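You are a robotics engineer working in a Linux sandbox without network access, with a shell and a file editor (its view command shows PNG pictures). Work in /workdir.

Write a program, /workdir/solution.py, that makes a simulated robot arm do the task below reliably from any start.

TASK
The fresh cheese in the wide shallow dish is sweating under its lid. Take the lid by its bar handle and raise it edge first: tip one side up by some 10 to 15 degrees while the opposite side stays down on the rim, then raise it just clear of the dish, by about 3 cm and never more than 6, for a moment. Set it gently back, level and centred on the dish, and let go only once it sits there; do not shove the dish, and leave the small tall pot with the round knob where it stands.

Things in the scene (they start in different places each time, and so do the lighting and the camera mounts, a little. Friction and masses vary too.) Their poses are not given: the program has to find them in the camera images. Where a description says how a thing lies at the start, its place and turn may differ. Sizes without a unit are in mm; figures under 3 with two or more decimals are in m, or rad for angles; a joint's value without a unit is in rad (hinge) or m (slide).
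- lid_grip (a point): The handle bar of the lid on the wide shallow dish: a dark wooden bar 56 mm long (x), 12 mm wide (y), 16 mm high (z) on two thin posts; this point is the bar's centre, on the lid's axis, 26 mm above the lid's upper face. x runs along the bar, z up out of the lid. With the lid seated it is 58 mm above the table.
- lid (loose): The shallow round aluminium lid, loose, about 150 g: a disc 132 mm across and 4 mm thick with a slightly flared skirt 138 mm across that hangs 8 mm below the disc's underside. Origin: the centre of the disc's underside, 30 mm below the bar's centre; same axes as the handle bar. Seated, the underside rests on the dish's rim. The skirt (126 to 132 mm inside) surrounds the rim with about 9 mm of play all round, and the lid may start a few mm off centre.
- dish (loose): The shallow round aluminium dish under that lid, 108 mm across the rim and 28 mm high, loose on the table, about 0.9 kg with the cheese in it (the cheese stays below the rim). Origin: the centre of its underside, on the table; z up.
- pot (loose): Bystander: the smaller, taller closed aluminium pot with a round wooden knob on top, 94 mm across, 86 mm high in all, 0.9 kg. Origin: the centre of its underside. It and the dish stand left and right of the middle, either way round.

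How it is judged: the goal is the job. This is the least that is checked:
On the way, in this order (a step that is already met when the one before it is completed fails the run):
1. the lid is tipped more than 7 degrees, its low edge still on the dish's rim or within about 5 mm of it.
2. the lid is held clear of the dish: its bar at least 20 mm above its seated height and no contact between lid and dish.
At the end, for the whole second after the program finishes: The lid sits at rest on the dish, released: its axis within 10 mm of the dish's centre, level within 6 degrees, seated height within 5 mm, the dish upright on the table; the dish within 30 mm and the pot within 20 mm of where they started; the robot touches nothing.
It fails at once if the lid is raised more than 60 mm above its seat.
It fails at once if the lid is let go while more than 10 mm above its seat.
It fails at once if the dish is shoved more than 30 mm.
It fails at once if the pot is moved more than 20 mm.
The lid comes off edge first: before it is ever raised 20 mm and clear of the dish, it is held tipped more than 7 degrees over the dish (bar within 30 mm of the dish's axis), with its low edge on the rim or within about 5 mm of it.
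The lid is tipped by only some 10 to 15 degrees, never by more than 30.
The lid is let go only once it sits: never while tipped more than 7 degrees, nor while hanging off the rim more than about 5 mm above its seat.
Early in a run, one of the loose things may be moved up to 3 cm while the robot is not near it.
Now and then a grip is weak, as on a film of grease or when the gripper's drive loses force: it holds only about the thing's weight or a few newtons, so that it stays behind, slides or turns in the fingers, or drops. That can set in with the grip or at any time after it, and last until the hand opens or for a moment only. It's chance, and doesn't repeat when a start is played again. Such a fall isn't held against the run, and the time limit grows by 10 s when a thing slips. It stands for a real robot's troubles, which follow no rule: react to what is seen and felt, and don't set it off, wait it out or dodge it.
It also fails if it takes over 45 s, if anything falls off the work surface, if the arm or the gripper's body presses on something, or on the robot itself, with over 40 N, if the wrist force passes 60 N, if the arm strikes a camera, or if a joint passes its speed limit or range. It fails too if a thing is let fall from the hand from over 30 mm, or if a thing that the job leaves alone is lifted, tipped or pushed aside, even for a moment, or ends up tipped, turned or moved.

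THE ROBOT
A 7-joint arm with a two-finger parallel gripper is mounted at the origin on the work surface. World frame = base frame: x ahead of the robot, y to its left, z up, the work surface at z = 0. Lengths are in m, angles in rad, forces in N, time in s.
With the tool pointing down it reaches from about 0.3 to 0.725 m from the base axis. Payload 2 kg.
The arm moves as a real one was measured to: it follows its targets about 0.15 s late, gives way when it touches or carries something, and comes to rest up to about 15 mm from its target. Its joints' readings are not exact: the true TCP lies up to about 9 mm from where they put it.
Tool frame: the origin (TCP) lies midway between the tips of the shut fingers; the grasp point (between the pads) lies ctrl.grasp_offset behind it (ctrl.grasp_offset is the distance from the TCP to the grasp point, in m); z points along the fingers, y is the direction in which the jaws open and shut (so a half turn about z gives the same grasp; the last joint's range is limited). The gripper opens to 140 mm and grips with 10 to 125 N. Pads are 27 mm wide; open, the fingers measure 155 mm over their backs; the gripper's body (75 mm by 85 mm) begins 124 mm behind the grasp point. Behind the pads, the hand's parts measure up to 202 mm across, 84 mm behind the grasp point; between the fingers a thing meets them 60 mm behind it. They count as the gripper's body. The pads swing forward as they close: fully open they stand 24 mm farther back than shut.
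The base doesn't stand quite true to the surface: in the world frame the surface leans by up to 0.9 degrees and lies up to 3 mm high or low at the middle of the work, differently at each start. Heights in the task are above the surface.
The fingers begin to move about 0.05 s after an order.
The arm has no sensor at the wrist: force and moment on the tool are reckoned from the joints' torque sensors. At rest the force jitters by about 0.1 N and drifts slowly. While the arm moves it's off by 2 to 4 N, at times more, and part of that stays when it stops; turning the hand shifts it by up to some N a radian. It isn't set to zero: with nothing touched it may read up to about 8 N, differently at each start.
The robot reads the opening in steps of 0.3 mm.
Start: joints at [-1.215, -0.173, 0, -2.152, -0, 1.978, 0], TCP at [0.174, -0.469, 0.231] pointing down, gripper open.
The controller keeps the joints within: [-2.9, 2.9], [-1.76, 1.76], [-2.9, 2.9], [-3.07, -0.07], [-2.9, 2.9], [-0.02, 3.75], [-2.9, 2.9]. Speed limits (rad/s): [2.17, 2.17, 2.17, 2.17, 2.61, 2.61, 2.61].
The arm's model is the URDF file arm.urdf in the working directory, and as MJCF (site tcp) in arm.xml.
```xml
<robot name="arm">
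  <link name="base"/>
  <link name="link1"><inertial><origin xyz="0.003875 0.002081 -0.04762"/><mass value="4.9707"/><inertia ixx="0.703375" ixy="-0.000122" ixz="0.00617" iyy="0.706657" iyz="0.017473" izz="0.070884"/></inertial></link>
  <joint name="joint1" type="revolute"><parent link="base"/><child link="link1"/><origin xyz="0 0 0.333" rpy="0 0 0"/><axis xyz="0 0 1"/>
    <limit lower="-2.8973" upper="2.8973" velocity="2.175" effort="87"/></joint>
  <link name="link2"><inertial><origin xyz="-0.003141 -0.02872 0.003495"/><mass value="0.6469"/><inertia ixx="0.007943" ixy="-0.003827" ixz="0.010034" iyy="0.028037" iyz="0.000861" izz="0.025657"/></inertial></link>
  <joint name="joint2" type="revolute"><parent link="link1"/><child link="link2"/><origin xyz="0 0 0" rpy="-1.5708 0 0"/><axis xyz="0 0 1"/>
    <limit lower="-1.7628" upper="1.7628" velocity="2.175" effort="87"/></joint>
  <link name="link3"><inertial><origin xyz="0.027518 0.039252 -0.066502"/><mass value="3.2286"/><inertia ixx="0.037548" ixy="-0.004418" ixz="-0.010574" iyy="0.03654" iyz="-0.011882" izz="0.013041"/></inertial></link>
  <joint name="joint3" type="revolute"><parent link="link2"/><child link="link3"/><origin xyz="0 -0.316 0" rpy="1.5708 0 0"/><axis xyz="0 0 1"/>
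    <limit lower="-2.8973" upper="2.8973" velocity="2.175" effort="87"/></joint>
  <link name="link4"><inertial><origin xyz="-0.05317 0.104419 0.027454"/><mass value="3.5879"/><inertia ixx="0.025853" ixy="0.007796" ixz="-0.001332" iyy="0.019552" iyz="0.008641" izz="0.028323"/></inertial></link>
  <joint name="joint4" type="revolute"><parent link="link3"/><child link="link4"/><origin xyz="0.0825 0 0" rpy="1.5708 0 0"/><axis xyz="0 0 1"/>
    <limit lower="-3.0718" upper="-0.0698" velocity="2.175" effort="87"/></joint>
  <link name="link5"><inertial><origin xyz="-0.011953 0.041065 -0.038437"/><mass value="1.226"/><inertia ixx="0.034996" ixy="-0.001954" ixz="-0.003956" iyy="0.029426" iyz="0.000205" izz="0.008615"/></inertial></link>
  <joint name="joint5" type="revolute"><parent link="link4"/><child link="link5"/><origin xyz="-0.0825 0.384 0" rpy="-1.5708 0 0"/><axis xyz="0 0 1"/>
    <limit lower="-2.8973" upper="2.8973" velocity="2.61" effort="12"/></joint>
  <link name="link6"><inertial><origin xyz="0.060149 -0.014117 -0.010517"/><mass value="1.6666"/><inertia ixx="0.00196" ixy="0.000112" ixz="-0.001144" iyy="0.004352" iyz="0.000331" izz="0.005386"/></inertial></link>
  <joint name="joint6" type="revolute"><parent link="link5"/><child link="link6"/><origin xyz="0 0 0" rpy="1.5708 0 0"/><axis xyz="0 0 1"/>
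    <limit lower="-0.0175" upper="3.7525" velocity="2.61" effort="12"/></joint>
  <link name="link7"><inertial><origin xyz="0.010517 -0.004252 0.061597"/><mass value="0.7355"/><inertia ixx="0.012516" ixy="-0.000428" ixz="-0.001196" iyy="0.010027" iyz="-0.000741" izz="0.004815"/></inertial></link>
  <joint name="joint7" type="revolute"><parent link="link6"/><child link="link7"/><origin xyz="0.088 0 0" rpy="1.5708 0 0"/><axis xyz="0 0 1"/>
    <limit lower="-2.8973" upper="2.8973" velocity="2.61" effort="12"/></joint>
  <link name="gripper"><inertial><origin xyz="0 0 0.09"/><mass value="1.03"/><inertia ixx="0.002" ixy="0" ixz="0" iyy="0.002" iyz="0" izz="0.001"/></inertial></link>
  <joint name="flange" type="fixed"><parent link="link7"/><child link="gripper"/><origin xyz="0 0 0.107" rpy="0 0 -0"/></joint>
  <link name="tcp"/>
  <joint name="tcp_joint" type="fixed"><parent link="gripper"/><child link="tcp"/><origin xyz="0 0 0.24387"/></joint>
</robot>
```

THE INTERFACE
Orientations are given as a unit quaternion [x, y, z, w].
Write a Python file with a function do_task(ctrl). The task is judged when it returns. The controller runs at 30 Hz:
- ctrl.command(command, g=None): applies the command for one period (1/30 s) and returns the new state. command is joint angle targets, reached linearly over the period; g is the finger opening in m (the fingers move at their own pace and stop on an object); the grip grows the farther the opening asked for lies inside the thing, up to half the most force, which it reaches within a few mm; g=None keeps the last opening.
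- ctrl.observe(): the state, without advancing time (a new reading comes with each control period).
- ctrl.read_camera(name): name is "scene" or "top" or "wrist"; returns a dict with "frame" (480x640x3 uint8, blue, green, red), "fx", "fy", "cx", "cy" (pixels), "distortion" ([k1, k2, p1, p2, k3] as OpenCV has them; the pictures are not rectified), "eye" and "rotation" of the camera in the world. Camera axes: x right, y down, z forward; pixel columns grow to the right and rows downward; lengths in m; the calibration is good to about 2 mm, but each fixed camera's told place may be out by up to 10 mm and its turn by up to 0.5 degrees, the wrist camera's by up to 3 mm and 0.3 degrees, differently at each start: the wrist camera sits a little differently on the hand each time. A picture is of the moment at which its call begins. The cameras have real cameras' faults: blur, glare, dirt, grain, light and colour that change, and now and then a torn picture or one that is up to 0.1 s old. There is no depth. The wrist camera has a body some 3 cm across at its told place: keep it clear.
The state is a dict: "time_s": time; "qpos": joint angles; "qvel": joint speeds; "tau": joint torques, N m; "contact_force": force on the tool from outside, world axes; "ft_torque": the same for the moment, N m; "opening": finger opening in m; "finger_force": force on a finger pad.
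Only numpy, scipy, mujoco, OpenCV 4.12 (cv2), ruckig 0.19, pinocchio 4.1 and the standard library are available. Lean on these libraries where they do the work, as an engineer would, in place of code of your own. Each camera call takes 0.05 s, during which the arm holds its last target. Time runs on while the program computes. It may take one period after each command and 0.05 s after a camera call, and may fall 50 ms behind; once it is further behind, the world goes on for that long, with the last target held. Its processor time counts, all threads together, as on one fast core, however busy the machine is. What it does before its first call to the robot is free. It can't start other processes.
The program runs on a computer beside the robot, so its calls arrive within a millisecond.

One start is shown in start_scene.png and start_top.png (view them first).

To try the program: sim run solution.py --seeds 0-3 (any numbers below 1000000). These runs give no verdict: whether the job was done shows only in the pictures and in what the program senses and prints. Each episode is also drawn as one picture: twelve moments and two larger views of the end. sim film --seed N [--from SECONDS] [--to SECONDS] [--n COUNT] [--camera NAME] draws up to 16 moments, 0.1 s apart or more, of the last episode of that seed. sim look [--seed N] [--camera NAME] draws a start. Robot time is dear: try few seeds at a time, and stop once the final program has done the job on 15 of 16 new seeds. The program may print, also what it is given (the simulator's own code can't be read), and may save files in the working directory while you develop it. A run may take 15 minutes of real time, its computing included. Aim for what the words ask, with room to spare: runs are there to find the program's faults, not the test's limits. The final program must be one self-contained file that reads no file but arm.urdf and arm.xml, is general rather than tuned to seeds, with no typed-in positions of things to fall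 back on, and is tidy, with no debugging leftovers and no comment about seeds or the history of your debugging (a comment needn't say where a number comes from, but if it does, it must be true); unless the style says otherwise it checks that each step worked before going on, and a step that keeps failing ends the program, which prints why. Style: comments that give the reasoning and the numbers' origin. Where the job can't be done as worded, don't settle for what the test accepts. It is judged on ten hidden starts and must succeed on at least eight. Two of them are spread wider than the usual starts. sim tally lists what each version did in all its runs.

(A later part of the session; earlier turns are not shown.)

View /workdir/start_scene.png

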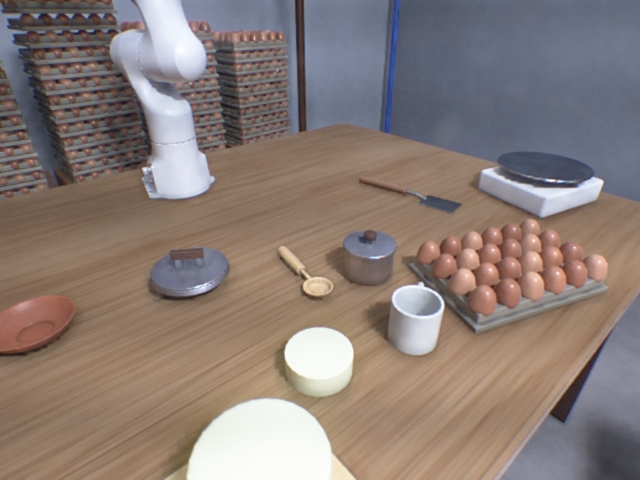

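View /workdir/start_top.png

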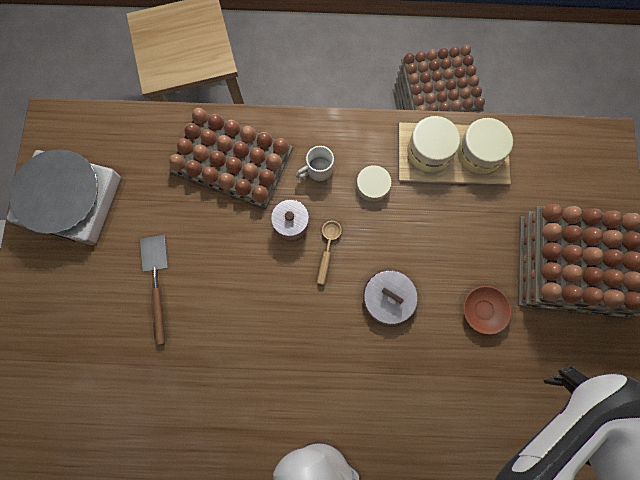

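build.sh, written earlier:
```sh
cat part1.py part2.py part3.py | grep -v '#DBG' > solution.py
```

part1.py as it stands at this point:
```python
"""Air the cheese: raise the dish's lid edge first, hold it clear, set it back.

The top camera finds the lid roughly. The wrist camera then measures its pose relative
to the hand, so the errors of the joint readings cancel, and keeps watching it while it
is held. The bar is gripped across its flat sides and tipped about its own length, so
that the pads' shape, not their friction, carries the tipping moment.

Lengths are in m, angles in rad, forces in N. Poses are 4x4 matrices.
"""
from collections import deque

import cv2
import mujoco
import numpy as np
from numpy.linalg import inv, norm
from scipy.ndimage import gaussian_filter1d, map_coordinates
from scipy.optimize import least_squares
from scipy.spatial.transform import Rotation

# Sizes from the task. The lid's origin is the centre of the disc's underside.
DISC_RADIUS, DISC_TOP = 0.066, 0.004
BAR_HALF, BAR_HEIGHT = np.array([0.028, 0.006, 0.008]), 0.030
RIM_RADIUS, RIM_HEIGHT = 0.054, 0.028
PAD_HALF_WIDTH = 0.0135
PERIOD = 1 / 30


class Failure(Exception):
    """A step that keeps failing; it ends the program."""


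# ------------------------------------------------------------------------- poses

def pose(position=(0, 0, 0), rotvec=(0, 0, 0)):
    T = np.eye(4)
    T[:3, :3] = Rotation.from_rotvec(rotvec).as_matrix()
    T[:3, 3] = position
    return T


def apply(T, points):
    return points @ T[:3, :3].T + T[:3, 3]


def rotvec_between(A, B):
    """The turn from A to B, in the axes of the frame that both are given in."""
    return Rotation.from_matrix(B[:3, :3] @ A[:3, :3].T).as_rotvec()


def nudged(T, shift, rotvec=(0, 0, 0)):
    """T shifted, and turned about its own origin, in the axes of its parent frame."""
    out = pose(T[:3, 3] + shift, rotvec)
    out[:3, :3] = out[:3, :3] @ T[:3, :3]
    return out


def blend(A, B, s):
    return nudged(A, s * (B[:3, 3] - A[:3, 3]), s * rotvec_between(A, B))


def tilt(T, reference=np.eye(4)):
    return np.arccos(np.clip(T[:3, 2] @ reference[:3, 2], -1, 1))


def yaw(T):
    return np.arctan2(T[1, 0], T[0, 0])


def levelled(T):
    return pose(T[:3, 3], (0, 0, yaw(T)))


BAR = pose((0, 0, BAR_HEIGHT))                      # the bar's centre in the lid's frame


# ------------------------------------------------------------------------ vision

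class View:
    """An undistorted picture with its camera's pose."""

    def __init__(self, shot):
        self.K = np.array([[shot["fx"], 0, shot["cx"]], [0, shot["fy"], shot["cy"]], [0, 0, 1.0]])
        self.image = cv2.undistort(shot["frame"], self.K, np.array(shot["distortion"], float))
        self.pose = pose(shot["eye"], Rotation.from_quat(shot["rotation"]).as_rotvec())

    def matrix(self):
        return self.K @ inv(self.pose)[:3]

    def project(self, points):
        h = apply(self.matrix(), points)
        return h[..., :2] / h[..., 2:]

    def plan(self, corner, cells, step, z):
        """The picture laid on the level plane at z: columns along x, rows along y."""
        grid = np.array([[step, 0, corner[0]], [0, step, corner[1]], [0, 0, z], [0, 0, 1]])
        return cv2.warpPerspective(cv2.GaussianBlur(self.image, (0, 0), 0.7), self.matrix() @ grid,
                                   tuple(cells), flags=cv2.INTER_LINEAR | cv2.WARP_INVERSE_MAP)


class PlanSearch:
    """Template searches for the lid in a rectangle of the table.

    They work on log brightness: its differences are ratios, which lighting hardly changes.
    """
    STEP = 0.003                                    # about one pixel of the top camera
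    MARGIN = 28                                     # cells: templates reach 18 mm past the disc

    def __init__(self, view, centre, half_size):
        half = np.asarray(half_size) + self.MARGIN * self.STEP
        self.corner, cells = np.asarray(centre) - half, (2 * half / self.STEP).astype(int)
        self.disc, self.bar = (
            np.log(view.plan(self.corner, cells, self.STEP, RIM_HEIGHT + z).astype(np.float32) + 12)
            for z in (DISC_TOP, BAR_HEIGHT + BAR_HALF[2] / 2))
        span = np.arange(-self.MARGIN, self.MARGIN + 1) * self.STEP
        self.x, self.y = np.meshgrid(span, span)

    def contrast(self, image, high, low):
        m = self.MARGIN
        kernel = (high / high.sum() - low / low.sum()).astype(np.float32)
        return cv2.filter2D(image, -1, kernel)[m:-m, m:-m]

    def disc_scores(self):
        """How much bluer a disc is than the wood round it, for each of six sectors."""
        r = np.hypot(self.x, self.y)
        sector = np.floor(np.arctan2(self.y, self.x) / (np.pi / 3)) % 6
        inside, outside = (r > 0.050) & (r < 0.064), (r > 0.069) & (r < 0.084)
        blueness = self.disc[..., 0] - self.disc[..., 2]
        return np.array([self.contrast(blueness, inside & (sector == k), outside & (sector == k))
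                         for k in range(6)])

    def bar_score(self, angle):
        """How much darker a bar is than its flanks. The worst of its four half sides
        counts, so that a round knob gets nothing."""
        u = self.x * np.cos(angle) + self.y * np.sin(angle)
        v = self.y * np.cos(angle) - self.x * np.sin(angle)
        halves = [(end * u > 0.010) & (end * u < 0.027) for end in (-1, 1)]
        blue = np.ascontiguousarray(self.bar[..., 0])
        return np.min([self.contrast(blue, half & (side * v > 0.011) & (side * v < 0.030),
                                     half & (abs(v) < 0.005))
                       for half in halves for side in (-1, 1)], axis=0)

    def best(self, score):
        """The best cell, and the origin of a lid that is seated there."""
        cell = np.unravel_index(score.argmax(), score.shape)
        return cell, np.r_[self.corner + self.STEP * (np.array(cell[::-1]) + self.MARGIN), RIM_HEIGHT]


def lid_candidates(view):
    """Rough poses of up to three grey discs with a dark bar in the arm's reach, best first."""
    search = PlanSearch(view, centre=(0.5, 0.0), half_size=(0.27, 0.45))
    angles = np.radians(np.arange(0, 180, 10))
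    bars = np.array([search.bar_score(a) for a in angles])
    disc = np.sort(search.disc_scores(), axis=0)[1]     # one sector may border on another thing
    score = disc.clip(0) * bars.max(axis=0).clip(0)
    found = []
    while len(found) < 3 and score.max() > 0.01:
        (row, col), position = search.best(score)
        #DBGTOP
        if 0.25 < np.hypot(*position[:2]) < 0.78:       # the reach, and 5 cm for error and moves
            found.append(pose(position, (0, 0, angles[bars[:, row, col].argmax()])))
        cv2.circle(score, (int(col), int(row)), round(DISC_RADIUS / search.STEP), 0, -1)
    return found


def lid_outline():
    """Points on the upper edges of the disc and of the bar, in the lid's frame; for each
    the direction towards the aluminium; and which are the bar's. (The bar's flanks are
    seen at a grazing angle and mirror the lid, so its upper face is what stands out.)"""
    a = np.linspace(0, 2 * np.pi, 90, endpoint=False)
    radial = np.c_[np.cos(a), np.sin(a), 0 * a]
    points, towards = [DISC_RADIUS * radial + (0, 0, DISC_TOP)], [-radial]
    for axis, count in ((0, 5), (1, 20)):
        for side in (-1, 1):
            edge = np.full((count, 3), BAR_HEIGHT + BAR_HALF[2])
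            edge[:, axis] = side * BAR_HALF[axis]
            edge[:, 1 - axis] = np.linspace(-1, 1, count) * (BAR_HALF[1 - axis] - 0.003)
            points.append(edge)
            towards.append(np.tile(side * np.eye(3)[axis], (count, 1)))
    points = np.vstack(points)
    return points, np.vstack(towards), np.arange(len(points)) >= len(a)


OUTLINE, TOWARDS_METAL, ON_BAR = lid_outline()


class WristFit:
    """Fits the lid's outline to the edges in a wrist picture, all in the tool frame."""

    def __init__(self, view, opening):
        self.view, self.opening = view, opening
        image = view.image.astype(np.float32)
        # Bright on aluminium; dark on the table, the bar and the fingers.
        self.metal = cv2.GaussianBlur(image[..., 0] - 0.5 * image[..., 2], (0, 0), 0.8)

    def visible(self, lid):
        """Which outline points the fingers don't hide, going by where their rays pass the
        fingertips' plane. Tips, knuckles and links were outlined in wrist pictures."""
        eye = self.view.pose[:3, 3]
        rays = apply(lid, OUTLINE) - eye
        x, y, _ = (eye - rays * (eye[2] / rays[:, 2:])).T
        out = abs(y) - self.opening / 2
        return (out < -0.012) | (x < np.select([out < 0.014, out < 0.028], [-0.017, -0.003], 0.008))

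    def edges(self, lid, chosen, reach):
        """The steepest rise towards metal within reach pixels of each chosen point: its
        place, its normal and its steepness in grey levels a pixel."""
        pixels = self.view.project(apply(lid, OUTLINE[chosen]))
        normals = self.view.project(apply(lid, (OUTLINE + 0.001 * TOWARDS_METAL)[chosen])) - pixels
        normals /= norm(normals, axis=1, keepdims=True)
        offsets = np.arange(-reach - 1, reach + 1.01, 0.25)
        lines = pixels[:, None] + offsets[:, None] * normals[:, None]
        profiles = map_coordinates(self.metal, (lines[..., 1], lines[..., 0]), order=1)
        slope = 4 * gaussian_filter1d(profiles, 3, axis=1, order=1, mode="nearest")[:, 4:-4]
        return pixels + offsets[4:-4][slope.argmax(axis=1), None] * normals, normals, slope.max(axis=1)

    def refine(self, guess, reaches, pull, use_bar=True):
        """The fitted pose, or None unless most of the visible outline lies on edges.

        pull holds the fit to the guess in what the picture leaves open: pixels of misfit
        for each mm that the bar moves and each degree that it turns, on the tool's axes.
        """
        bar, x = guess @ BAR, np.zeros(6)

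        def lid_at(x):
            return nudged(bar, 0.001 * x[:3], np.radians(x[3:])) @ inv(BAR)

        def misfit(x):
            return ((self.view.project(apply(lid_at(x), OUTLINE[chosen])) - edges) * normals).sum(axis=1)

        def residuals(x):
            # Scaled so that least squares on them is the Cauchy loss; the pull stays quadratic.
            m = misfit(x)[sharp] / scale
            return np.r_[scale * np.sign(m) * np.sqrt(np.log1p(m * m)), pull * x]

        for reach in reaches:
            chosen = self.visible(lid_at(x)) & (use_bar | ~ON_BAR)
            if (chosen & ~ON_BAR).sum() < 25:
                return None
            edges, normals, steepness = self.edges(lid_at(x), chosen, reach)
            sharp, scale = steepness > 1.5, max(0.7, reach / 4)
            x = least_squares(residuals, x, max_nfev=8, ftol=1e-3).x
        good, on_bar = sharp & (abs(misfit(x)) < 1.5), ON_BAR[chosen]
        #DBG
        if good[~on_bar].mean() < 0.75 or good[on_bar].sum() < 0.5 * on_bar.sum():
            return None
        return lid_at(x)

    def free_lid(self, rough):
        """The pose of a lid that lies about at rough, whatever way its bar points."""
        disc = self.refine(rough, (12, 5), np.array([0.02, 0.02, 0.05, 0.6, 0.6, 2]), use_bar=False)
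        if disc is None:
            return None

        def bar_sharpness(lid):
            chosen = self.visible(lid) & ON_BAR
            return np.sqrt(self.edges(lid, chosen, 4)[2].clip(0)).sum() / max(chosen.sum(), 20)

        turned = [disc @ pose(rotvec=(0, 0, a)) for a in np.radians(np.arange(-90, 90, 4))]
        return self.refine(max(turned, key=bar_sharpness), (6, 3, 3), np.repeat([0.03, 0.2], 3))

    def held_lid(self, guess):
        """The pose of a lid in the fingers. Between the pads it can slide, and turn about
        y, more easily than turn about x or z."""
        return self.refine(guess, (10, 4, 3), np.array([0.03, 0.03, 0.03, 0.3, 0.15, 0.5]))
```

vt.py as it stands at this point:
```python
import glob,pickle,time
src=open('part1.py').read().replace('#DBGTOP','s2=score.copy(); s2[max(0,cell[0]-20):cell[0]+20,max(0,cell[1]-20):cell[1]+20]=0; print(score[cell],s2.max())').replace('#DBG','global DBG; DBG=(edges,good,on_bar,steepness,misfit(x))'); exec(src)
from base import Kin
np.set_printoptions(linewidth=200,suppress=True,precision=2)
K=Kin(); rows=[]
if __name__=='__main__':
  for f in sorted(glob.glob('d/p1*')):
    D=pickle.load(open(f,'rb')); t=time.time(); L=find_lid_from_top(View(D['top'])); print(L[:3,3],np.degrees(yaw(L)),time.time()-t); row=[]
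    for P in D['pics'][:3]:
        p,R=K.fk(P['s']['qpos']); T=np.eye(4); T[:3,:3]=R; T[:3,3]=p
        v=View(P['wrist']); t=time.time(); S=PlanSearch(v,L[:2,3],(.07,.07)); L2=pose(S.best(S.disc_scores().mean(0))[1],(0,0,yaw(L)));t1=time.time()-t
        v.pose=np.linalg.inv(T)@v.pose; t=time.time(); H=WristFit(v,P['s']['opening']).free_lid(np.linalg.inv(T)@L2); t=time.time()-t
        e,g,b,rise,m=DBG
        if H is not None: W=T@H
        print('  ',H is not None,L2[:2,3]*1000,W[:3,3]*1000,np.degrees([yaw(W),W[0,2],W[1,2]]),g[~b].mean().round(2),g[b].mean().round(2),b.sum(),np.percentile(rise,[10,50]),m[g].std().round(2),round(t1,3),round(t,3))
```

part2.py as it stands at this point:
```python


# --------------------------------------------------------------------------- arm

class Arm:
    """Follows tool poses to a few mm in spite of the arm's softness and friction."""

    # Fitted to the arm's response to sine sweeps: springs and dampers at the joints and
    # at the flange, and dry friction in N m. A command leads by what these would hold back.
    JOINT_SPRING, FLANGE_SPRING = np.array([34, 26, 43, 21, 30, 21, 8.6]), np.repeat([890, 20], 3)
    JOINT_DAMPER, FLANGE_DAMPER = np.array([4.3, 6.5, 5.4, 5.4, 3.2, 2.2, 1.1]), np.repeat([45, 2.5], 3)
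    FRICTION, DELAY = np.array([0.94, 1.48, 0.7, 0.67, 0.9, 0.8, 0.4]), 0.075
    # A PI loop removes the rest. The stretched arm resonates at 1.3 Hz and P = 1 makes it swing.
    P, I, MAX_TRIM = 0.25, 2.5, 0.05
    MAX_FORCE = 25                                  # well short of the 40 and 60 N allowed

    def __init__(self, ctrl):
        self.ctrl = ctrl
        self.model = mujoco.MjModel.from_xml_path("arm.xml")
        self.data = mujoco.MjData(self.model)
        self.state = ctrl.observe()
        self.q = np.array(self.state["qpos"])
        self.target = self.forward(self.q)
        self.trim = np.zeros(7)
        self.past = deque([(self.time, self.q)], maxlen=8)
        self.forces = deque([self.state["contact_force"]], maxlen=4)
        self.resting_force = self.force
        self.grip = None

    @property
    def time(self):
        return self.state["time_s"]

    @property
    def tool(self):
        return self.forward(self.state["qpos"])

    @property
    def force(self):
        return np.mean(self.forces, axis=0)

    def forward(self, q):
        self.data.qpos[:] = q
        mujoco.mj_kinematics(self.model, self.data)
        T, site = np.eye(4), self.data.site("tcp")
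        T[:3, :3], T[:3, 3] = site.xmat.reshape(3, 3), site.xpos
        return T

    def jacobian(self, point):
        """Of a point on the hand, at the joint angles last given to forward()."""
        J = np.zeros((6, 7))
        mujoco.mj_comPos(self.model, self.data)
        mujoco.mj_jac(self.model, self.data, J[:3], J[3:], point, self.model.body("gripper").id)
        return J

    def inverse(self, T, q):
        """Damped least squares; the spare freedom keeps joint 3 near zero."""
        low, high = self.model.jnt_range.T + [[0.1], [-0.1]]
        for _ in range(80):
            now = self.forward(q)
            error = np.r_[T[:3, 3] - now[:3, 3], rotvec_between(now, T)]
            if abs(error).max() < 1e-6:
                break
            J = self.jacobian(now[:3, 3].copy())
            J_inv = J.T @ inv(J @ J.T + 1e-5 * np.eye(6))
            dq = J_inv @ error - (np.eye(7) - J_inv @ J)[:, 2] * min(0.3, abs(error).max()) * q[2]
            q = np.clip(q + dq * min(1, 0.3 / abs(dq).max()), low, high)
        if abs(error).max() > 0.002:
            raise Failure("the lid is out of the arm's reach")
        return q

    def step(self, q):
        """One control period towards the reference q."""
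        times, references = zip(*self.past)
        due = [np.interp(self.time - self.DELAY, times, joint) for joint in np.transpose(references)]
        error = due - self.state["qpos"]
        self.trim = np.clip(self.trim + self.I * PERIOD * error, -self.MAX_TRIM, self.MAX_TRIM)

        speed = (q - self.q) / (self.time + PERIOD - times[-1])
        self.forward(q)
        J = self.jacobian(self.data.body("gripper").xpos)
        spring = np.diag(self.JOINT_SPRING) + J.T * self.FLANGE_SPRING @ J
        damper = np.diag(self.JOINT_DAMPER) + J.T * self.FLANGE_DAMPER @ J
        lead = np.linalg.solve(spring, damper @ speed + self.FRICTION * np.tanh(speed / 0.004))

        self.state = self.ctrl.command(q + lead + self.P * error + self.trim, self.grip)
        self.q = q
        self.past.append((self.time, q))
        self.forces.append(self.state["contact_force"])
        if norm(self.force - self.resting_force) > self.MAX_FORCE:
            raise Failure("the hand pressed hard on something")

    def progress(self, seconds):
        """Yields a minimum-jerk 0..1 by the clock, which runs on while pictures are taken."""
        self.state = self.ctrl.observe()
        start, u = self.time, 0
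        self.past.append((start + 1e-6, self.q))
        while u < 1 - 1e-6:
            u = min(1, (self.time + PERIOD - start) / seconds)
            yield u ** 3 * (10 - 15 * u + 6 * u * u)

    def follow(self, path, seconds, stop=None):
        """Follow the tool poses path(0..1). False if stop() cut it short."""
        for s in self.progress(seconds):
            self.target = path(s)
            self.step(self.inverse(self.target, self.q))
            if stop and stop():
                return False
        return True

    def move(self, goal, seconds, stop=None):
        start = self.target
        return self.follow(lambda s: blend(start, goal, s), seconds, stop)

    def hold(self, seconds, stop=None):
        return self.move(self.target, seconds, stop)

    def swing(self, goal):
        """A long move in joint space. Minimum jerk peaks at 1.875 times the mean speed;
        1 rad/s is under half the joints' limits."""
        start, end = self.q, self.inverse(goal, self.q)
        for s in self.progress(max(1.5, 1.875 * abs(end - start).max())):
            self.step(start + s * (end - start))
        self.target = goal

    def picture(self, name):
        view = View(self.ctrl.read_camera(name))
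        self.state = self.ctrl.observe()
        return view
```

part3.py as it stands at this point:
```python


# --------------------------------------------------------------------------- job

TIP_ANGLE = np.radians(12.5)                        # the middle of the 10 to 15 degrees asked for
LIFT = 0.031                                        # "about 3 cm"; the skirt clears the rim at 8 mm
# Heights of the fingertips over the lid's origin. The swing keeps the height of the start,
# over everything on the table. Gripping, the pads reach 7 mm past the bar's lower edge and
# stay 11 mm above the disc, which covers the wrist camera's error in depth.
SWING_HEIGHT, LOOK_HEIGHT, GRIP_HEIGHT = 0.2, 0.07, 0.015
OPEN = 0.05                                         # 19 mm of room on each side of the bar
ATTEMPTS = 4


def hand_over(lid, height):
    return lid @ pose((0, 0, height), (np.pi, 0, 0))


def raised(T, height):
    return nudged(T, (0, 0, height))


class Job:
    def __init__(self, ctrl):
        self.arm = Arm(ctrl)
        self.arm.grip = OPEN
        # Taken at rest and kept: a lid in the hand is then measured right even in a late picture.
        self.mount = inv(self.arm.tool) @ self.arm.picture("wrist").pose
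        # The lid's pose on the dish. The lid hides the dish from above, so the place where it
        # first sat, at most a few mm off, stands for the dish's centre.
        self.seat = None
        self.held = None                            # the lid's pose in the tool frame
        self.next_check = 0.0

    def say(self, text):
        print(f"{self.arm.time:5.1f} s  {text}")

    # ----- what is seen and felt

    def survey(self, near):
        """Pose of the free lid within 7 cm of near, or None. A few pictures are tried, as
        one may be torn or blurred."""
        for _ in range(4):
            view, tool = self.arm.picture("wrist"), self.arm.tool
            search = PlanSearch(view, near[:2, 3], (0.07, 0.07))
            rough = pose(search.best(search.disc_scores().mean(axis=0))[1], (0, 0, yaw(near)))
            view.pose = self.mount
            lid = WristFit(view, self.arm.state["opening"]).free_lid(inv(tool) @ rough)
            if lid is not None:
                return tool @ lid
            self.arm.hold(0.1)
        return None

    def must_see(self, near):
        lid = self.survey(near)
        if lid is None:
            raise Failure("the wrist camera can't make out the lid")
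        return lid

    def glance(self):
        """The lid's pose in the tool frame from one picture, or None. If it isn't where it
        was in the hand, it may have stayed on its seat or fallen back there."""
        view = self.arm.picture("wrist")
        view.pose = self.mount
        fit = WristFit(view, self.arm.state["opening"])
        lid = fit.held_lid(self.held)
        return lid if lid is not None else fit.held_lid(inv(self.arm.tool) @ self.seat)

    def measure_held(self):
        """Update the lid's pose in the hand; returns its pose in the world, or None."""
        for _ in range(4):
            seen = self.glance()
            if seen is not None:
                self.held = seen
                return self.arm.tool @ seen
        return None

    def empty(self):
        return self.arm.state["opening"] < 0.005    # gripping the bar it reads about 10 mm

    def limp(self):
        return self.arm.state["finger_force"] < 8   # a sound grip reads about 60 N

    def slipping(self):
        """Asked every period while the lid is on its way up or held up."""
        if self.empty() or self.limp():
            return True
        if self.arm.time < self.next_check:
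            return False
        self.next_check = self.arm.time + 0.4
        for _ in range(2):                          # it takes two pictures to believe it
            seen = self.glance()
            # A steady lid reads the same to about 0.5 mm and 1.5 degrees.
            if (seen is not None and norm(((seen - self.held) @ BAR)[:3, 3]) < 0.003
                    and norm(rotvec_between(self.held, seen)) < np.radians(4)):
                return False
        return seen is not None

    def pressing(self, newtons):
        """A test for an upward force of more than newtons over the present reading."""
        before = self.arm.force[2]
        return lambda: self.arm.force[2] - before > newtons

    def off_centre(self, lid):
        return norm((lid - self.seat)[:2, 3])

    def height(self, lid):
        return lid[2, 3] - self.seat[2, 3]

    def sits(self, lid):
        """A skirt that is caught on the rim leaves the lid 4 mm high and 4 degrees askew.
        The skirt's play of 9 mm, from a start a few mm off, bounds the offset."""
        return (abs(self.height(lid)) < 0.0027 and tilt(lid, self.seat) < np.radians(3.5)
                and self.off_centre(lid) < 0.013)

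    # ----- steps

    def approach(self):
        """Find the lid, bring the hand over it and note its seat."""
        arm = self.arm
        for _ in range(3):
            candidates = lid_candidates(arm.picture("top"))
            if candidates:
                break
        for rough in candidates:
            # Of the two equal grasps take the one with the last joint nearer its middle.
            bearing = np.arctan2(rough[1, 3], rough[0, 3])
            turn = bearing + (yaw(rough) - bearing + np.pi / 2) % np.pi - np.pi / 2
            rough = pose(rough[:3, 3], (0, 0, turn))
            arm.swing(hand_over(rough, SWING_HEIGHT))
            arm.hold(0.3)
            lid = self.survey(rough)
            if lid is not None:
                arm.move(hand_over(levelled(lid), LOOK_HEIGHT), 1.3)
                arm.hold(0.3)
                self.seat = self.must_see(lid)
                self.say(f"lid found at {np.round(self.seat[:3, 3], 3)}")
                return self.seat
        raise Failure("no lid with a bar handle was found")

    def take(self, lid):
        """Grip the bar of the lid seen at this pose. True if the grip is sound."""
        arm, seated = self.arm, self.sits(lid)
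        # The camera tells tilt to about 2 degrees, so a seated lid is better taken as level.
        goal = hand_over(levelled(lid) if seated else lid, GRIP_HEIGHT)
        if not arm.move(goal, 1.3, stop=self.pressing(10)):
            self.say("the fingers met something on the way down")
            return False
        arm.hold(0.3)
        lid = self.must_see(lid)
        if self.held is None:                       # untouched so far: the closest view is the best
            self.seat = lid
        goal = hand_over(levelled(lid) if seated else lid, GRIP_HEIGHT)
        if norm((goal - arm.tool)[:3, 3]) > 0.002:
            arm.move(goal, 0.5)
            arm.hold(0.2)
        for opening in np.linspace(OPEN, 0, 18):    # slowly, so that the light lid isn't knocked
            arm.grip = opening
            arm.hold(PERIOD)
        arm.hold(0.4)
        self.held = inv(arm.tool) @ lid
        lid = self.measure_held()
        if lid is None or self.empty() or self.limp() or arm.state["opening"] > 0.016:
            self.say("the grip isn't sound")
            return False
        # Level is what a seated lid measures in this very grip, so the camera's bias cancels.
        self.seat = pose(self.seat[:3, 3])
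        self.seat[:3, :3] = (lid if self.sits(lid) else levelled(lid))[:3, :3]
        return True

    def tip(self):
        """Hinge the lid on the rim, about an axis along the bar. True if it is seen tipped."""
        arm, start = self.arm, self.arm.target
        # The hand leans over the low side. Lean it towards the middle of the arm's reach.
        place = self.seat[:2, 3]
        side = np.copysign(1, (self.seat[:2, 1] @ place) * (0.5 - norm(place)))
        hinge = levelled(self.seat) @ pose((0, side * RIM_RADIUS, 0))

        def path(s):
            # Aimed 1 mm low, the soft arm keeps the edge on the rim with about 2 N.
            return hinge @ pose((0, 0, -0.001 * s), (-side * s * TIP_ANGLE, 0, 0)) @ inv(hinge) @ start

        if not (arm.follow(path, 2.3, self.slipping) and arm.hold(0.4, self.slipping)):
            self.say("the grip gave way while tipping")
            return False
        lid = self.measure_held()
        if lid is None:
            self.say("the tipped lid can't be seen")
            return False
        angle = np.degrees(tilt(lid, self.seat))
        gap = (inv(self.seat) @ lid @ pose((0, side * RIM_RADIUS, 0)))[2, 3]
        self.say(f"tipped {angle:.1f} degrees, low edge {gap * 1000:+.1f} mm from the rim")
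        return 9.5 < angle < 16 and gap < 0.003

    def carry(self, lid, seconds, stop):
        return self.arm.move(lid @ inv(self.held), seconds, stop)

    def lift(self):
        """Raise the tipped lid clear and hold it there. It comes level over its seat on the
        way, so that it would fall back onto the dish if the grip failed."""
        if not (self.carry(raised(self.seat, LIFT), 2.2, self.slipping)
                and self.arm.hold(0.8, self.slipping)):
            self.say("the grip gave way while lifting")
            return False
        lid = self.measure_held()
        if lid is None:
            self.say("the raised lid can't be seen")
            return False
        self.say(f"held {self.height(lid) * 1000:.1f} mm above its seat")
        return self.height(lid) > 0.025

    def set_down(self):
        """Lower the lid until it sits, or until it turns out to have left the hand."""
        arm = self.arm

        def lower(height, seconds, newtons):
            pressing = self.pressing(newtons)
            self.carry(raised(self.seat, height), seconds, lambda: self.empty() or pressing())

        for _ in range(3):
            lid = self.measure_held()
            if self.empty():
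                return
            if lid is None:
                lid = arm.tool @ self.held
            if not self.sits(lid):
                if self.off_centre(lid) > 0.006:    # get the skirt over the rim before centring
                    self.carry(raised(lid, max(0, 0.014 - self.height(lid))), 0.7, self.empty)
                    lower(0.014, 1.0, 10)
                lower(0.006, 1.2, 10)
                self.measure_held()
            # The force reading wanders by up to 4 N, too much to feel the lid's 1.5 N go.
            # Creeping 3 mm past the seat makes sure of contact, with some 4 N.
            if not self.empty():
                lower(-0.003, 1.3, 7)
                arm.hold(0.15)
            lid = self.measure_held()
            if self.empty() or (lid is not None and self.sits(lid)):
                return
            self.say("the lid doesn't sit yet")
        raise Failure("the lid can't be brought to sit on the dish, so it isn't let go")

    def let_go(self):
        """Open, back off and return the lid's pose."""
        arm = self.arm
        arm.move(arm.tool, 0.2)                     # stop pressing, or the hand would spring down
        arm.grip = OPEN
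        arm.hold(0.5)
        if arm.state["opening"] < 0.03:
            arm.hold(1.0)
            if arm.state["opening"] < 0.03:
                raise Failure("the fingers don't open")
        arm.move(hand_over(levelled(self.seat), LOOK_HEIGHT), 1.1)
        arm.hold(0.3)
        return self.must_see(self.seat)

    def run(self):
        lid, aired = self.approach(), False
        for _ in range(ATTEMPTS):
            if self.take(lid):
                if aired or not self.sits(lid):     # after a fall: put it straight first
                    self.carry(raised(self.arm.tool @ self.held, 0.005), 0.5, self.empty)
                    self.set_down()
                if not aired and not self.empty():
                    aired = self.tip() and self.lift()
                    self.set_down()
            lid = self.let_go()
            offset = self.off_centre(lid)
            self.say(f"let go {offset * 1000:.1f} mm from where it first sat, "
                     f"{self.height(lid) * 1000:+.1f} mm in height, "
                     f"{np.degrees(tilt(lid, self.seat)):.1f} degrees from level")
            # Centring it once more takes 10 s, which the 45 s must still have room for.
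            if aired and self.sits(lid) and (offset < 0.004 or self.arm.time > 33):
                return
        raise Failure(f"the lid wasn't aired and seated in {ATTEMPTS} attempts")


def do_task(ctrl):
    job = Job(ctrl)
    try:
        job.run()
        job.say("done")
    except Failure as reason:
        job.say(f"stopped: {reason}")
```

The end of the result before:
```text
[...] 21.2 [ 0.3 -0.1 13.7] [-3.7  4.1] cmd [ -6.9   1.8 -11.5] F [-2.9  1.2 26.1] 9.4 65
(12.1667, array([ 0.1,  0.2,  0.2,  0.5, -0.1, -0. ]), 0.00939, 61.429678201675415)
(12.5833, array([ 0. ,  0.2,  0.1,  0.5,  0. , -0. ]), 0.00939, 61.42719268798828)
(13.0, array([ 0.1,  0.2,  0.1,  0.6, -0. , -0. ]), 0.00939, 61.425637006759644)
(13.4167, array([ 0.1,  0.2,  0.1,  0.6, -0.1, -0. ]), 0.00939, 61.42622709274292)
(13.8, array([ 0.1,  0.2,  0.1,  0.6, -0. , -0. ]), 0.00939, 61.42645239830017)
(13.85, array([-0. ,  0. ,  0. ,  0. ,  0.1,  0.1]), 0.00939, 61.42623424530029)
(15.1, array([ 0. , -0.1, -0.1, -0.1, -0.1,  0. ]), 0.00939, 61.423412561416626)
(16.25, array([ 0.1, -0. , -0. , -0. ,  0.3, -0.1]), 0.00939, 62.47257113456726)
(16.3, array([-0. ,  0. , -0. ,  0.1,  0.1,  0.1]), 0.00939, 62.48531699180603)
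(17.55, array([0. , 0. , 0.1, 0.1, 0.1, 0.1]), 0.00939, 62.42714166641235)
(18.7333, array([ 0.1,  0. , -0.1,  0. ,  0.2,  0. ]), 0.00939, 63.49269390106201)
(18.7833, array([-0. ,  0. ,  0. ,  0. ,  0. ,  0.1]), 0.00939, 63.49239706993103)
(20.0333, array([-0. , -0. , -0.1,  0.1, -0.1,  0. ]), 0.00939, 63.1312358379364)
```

```bash
cd /workdir; python - <<'E'
s=open('part1.py').read()
a=s.index('def lid_outline'); b=s.index('OUTLINE, TOWARDS')
s=s[:a]+'''def lid_outline():
    """Points on the upper edges of the disc and of the bar, in the lid's frame; for each
    the direction towards the aluminium; and which are the bar's. The bar's -x end faces the
    wrist camera and is left out: it shows two edges, and the light decides which is stronger."""
    a = np.linspace(0, 2 * np.pi, 120, endpoint=False)
    radial = np.c_[np.cos(a), np.sin(a), 0 * a]
    points, towards = [DISC_RADIUS * radial + (0, 0, DISC_TOP)], [-radial]
    for axis, side, count in ((0, 1, 7), (1, 1, 20), (1, -1, 20)):
        edge = np.full((count, 3), BAR_HEIGHT + BAR_HALF[2])
        edge[:, axis] = side * BAR_HALF[axis]
        edge[:, 1 - axis] = np.linspace(-1, 1, count) * (BAR_HALF[1 - axis] - 0.003)
        points.append(edge)
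        towards.append(np.tile(side * np.eye(3)[axis], (count, 1)))
    points = np.vstack(points)
    return points, np.vstack(towards), np.arange(len(points)) >= len(a)


'''+s[b:]
s=s.replace('''        return (out < -0.012) | (x < np''','''        between = (out < -0.012) | (abs(OUTLINE[:, 1]) < 0.004)     # a held bar keeps a gap open
        return between | (x < np''').replace('.sum() < 25','.sum() < 35')
open('part1.py','w').write(s)
E
cat > vt2.py <<'E'
import glob,pickle,time,sys
exec(open('vt.py').read().split("if __name__")[0])
T_=[]
for f in sorted(glob.glob(sys.argv[1])):
    D=pickle.load(open(f,'rb')); L=levelled(D.get('seat',D.get('L'))); H=None; out=[]; print(f)
    for n,st,c in D['pics'][1:]:
        if n!='wrist': continue
        p,R=K.fk(st['qpos']); T=np.eye(4); T[:3,:3]=R; T[:3,3]=p
        v=View(c); v.pose=D['mount']; F=WristFit(v,st['opening'])
        if st['opening']>.03:
            h=F.free_lid(inv(T)@L)
            print('  free',None if h is None else np.r_[(T@h-L)[:3,3]*1000,np.degrees(L[:3,:3].T@rotvec_between(L,T@h))])
            if out: break
            if h is not None: H=inv(T)@levelled(T@h)
        else:
            h=F.held_lid(H); e,g,b,rise,m=DBG
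            out.append(np.full(8,np.nan) if h is None else np.r_[((h-H)@BAR)[:3,3]*1000,np.degrees(rotvec_between(H,h)),g[~b].mean(),g[b].mean()])
            if len(out)==1:
                im=cv2.resize(v.image,None,fx=2,fy=2)
                for q,k in zip(e,g): cv2.circle(im,tuple((q*2+.5).round().astype(int)),2,(0,200,0) if k else (0,0,255),-1)
                T_.append(im[280:800,420:900])
    out=np.array(out); print('  held n',len(out),'nan',np.isnan(out[:,0]).sum(),'mean',np.nanmean(out,0),'range',np.nanmax(out,0)-np.nanmin(out,0))
while len(T_)%4: T_.append(T_[0]*0)
cv2.imwrite('m.png',np.vstack([np.hstack(T_[i:i+4]) for i in range(0,len(T_),4)]))
E
python vt2.py 'd/[rp][_2]*'
```

View /workdir/m.png

```text
d/p2_0.406_-0.123.pkl
  free [-1.45 -3.65 -0.7  -1.04 -2.04 -0.42]
  free [ 0.1  -0.07 -0.03 -0.7  -1.7  -0.11]
  free [ 0.69  1.03  0.3  -0.62 -1.82 -0.01]
  free [-2.6  -2.34 -0.06 -0.82 -1.78  0.08]
  held n 6 nan 0 mean [-1.11  3.61 -0.1  -0.64  1.3   0.    1.    0.82] range [0.36 0.12 0.26 1.57 1.05 0.31 0.   0.  ]
d/p2_0.559_0.222.pkl
  free [ 1.09 -2.94  0.18 -0.66 -1.69 -0.15]
  free [-0.03 -0.   -0.02 -0.17 -1.44 -0.01]
  free [-0.46  1.    0.26  0.06 -1.46  0.08]
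  free [ 1.04 -1.35  0.48 -0.13 -1.58 -0.72]
  held n 6 nan 0 mean [-1.07  1.24 -0.07 -0.37  1.95 -0.3   0.99  1.  ] range [0.22 0.16 0.28 0.78 0.37 0.25 0.   0.  ]
d/p2_0.583_-0.243.pkl
  free [-0.7  -3.02 -0.43 -1.46 -0.94 -0.26]
  free [-0.03 -0.02 -0.26 -1.   -1.13 -0.07]
  free [ 0.14  1.09  0.18 -1.13 -1.07 -0.02]
  free [ 2.07 -1.89  0.18 -1.19 -1.15 -0.24]
  held n 6 nan 0 mean [-0.71  2.04  0.05 -0.66  1.48 -0.32  0.99  1.  ] range [0.18 0.18 0.31 0.66 0.44 0.23 0.   0.  ]
d/r_0.563_0.186.pkl
  free [ 0.59 -4.34  1.89  0.42 -3.39  0.17]
  free [ 0.02 -1.24 -0.24  0.57 -2.89 -0.04]
  free [-0.04  0.16 -1.01  0.72 -2.79 -0.43]
  free [-0.18 -1.72  0.01  0.48 -2.83 -1.22]
  held n 20 nan 0 mean [-2.21  1.14 -0.96  0.21  4.22 -0.93  0.96  0.98] range [0.53 0.11 0.86 0.39 0.86 0.36 0.01 0.08]
d/r_0.584_-0.076.pkl
  free [-0.87 -3.92 -0.65  0.07 -1.88  0.15]
  free [-0.23 -0.99 -0.79 -0.02 -1.83  0.09]
  free [ 0.07  0.08 -0.82  0.11 -1.82  0.11]
  free [-0.01 -1.11 -0.6   0.08 -1.85  0.01]
  held n 20 nan 0 mean [-1.29  1.82 -0.25  0.01  2.43 -0.01  0.98  1.  ] range [0.68 0.17 0.99 0.57 1.28 0.26 0.03 0.  ]
d/r_0.649_0.144.pkl
  free [ 0.98 -4.08  0.21 -0.47 -0.14 -1.69]
  free [ 0.25 -1.06 -0.06 -0.08 -0.17 -1.63]
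  free [-0.01  0.    0.13  0.02 -0.16 -1.49]
  free [10.57  0.05  0.28 -0.04 -0.3  -0.19]
  held n 26 nan 0 mean [-0.23  2.65  0.01  0.64  0.92  0.39  0.99  0.97] range [0.35 0.28 1.31 0.45 5.82 0.37 0.02 0.11]
d/r_0.650_0.159.pkl
  free [ 1.07 -4.4  -1.12  0.9  -2.58 -0.3 ]
  free [ 0.31 -1.15 -0.89  0.77 -2.46 -0.03]
  free [ 0.06  0.1  -0.89  0.94 -2.33 -0.09]
  held n 25 nan 0 mean [-2.07  0.6  -0.94  0.64  4.35 -0.2   0.96  0.79] range [0.48 0.21 0.76 0.43 1.32 0.33 0.   0.23]
```

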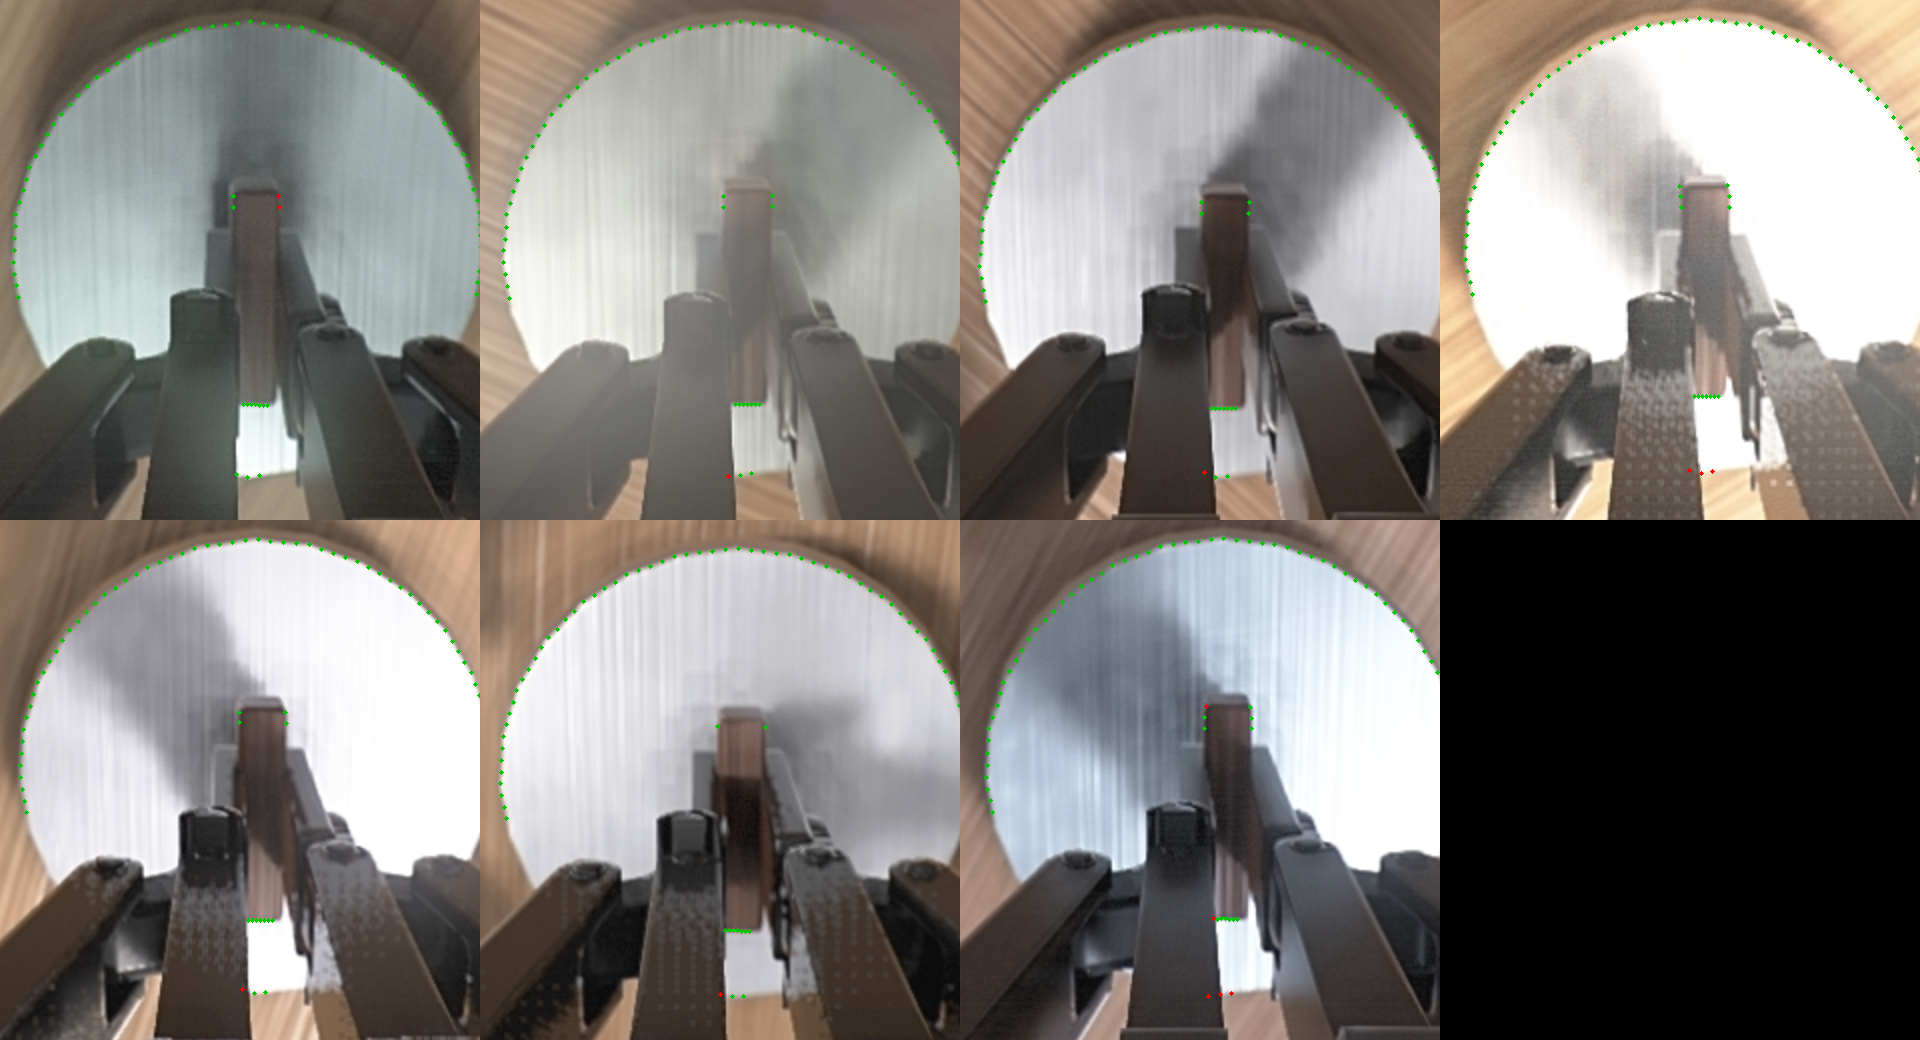

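```bash
cd /workdir; python - <<'E'
def sub(s,a,b):
    assert s.count(a)==1,a
    return s.replace(a,b)
s=open('part2.py').read()
s=sub(s,'''    def picture(self, name):''','''    def ease(self):
        """Stop pushing: stay where the hand is and drop what the PI loop has built up."""
        self.q, self.target, self.trim = np.array(self.state["qpos"]), self.tool, np.zeros(7)
        self.past = deque([(self.time, self.q)], maxlen=self.past.maxlen)

    def picture(self, name):''')
open('part2.py','w').write(s)
s=open('part3.py').read()
s=sub(s,'''        self.next_check = 0.0
''','''        # Bright metal bleeds over its edges, which biases the fitted tilt by up to 4 degrees.
        # These corrections are learned while the lid is known to lie level on the dish.
        self.free_correction = self.held_correction = np.eye(4)
        self.next_check = 0.0
''')
s=sub(s,"                return tool @ lid\n","                return tool @ lid @ self.free_correction\n")
s=sub(s,'''        lid = fit.held_lid(self.held)
        return lid if lid is not None else fit.held_lid(inv(self.arm.tool) @ self.seat)
''','''        for guess in (self.held, inv(self.arm.tool) @ self.seat):
            lid = fit.held_lid(guess @ inv(self.held_correction))
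            if lid is not None:
                return lid @ self.held_correction
        return None
''')
s=sub(s,"tilt(lid, self.seat) < np.radians(3.5)","tilt(lid) < np.radians(3.3)")
s=s.replace("tilt(lid, self.seat)","tilt(lid)")
s=sub(s,'''                self.seat = self.must_see(lid)
''','''                lid = self.must_see(lid)
                self.seat = levelled(lid)
                self.free_correction = inv(lid) @ self.seat
''')
a=s.index("    def take("); b=s.index("    def tip(")
s=s[:a]+'''    def take(self, lid):
        """Grip the bar of the lid seen at this pose. True if the grip is sound."""
        arm = self.arm
        straighten = levelled if self.sits(lid) else np.copy
        if not arm.move(hand_over(straighten(lid), GRIP_HEIGHT), 1.3, stop=self.pressing(10)):
            self.say("the fingers met something on the way down")
            return False
        arm.hold(0.3)
        lid = straighten(self.must_see(lid))
        # While the lid is untouched, this closest view is the best measure of its seat.
        self.seat = pose((lid if self.held is None else self.seat)[:3, 3], (0, 0, yaw(lid)))
        goal = hand_over(lid, GRIP_HEIGHT)
        if norm((goal - arm.tool)[:3, 3]) > 0.002:
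            arm.move(goal, 0.5)
            arm.hold(0.2)
        for opening in np.linspace(OPEN, 0, 18):    # slowly, so that the light lid isn't knocked
            arm.grip = opening
            arm.hold(PERIOD)
        arm.hold(0.4)

        expected = inv(arm.tool) @ lid
        self.held, self.held_correction = expected, np.eye(4)
        if self.empty() or self.limp() or arm.state["opening"] > 0.016 or self.measure_held() is None:
            self.say("the grip isn't sound")
            return False
        # Closing only draws the lid sideways between the pads; any other change is bias.
        expected[1, 3] = self.held[1, 3]
        self.held, self.held_correction = expected, inv(self.held) @ expected
        return True

'''+s[b:]
s=sub(s,"hinge = levelled(self.seat) @","hinge = self.seat @")
s=sub(s,"hand_over(levelled(self.seat), LOOK","hand_over(self.seat, LOOK")
a=s.index("    def set_down("); b=s.index("    def let_go(")
s=s[:a]+'''    def unseat(self):
        """Lift the lid until its skirt is 6 mm over the rim and centre it there."""
        lid = self.arm.tool @ self.held
        self.carry(raised(lid, max(0, 0.014 - self.height(lid))), 0.8, self.empty)
        self.lower(0.014, 0.8, 10)

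    def lower(self, height, seconds, newtons):
        """Bring the lid level to this height over its seat, unless it presses or is lost."""
        if not self.empty():
            pressing = self.pressing(newtons)
            self.carry(raised(self.seat, height), seconds, lambda: self.empty() or pressing())

    def set_down(self):
        """Lower the lid until it sits, or until it turns out to have left the hand."""
        arm = self.arm
        for attempt in range(3):
            self.measure_held()
            lid = arm.tool @ self.held
            if self.empty():
                return
            if not self.sits(lid):
                if attempt > 0 or self.off_centre(lid) > 0.008:
                    self.unseat()
                self.lower(0.006, 1.3, 10)
                self.measure_held()
            # The force reading wanders by up to 4 N, too much to feel the lid's 1.5 N go.
            # Creeping 3 mm past the seat makes sure of contact, with some 4 N.
            self.lower(-0.003, 1.3, 6)
            arm.hold(0.1)
            arm.ease()
            lid = self.measure_held()
            if self.empty() or (lid is not None and self.sits(lid)):
                return
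            self.say("the lid doesn't sit yet")
        raise Failure("the lid can't be seen to sit on the dish, so it isn't let go")

'''+s[b:]
s=sub(s,'''        arm.move(arm.tool, 0.2)                     # stop pressing, or the hand would spring down
''','''        arm.ease()
''')
s=sub(s,'''                    self.carry(raised(self.arm.tool @ self.held, 0.005), 0.5, self.empty)
''','''                    self.unseat()
''')
open('part3.py','w').write(s)
s=open('part1.py').read()
s=sub(s,'''def tilt(T, reference=np.eye(4)):
    return np.arccos(np.clip(T[:3, 2] @ reference[:3, 2], -1, 1))''','''def tilt(T):
    return np.arccos(np.clip(T[2, 2], -1, 1))''')
open('part1.py','w').write(s)
E
sh build.sh; rm d/r_*; sim run dev.py --seeds 104,125,1,116
```

```text
seed 104: ran (19.45 s, 0.35 s of it while the program computed)
  peaks (forces smoothed over 0.04 s; joint_speed as a share of its limit): {'wrist_N': 3.66, 'joint_speed': 0.39}
  printed:
      4.7 s  lid found at [0.649 0.143 0.028]
     10.2 s  tipped 11.9 degrees, low edge -0.6 mm from the rim
     13.3 s  held 30.4 mm above its seat
     18.1 s  let go 1.5 mm from where it first sat, +0.1 mm in height, 0.1 degrees from level
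     18.1 s  done
    glances 20 blind 0 first [-0.3  2.7 -0.1  0.5  0.5  0.4] max [0.1 0.1 0.3 0.6 0.2 0.3] ff [61. 61. 61. 61. 61. 61. 61.]
seed 125: ran (19.96 s, 0.36 s of it while the program computed)
  peaks (forces smoothed over 0.04 s; joint_speed as a share of its limit): {'wrist_N': 3.73, 'joint_speed': 0.38}
  printed:
      5.2 s  lid found at [0.651 0.158 0.029]
     10.7 s  tipped 11.9 degrees, low edge -1.4 mm from the rim
     13.8 s  held 30.1 mm above its seat
     18.6 s  let go 1.0 mm from where it first sat, +0.3 mm in height, 0.0 degrees from level
     18.6 s  done
    glances 20 blind 0 first [-2.1  0.5 -1.3  0.9  4.3 -0.2] max [0.3 0.2 0.7 0.4 0.6 0.2] ff [62. 62. 62. 62. 61. 61. 61.]
seed 1: ran (18.57 s, 0.31 s of it while the program computed)
  peaks (forces smoothed over 0.04 s; joint_speed as a share of its limit): {'wrist_N': 3.59, 'joint_speed': 0.28}
  printed:
      3.9 s  lid found at [ 0.412 -0.149  0.03 ]
      9.3 s  tipped 11.9 degrees, low edge +0.5 mm from the rim
     12.4 s  held 30.8 mm above its seat
     17.2 s  let go 2.1 mm from where it first sat, -0.4 mm in height, 0.2 degrees from level
     17.2 s  done
    glances 20 blind 0 first [-0.6  3.6 -0.4 -1.   2.2 -0.1] max [0.2 0.2 0.3 0.6 0.4 0.3] ff [62. 61. 62. 62. 61. 61. 61.]
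seed 116: ran (19.04 s, 0.34 s of it while the program computed)
  peaks (forces smoothed over 0.04 s; joint_speed as a share of its limit): {'wrist_N': 5.56, 'joint_speed': 0.47}
  printed:
      4.3 s  lid found at [0.546 0.259 0.031]
      9.8 s  tipped 11.8 degrees, low edge +1.2 mm from the rim
     12.9 s  held 30.5 mm above its seat
     17.7 s  let go 1.3 mm from where it first sat, +0.5 mm in height, 0.0 degrees from level
     17.7 s  done
    glances 20 blind 0 first [-0.3  4.8 -0.4 -0.2  0.7  0.7] max [0.1 0.1 0.2 0.8 0.3 0.5] ff [62. 62. 62. 62. 61. 61. 61.]
seed 1 drawn, picture: /workdir/pics/film_22_1.png
seed 104 drawn, picture: /workdir/pics/film_22_104.png
seed 116 drawn, picture: /workdir/pics/film_22_116.png
seed 125 drawn, picture: /workdir/pics/film_22_125.png
4 run
```

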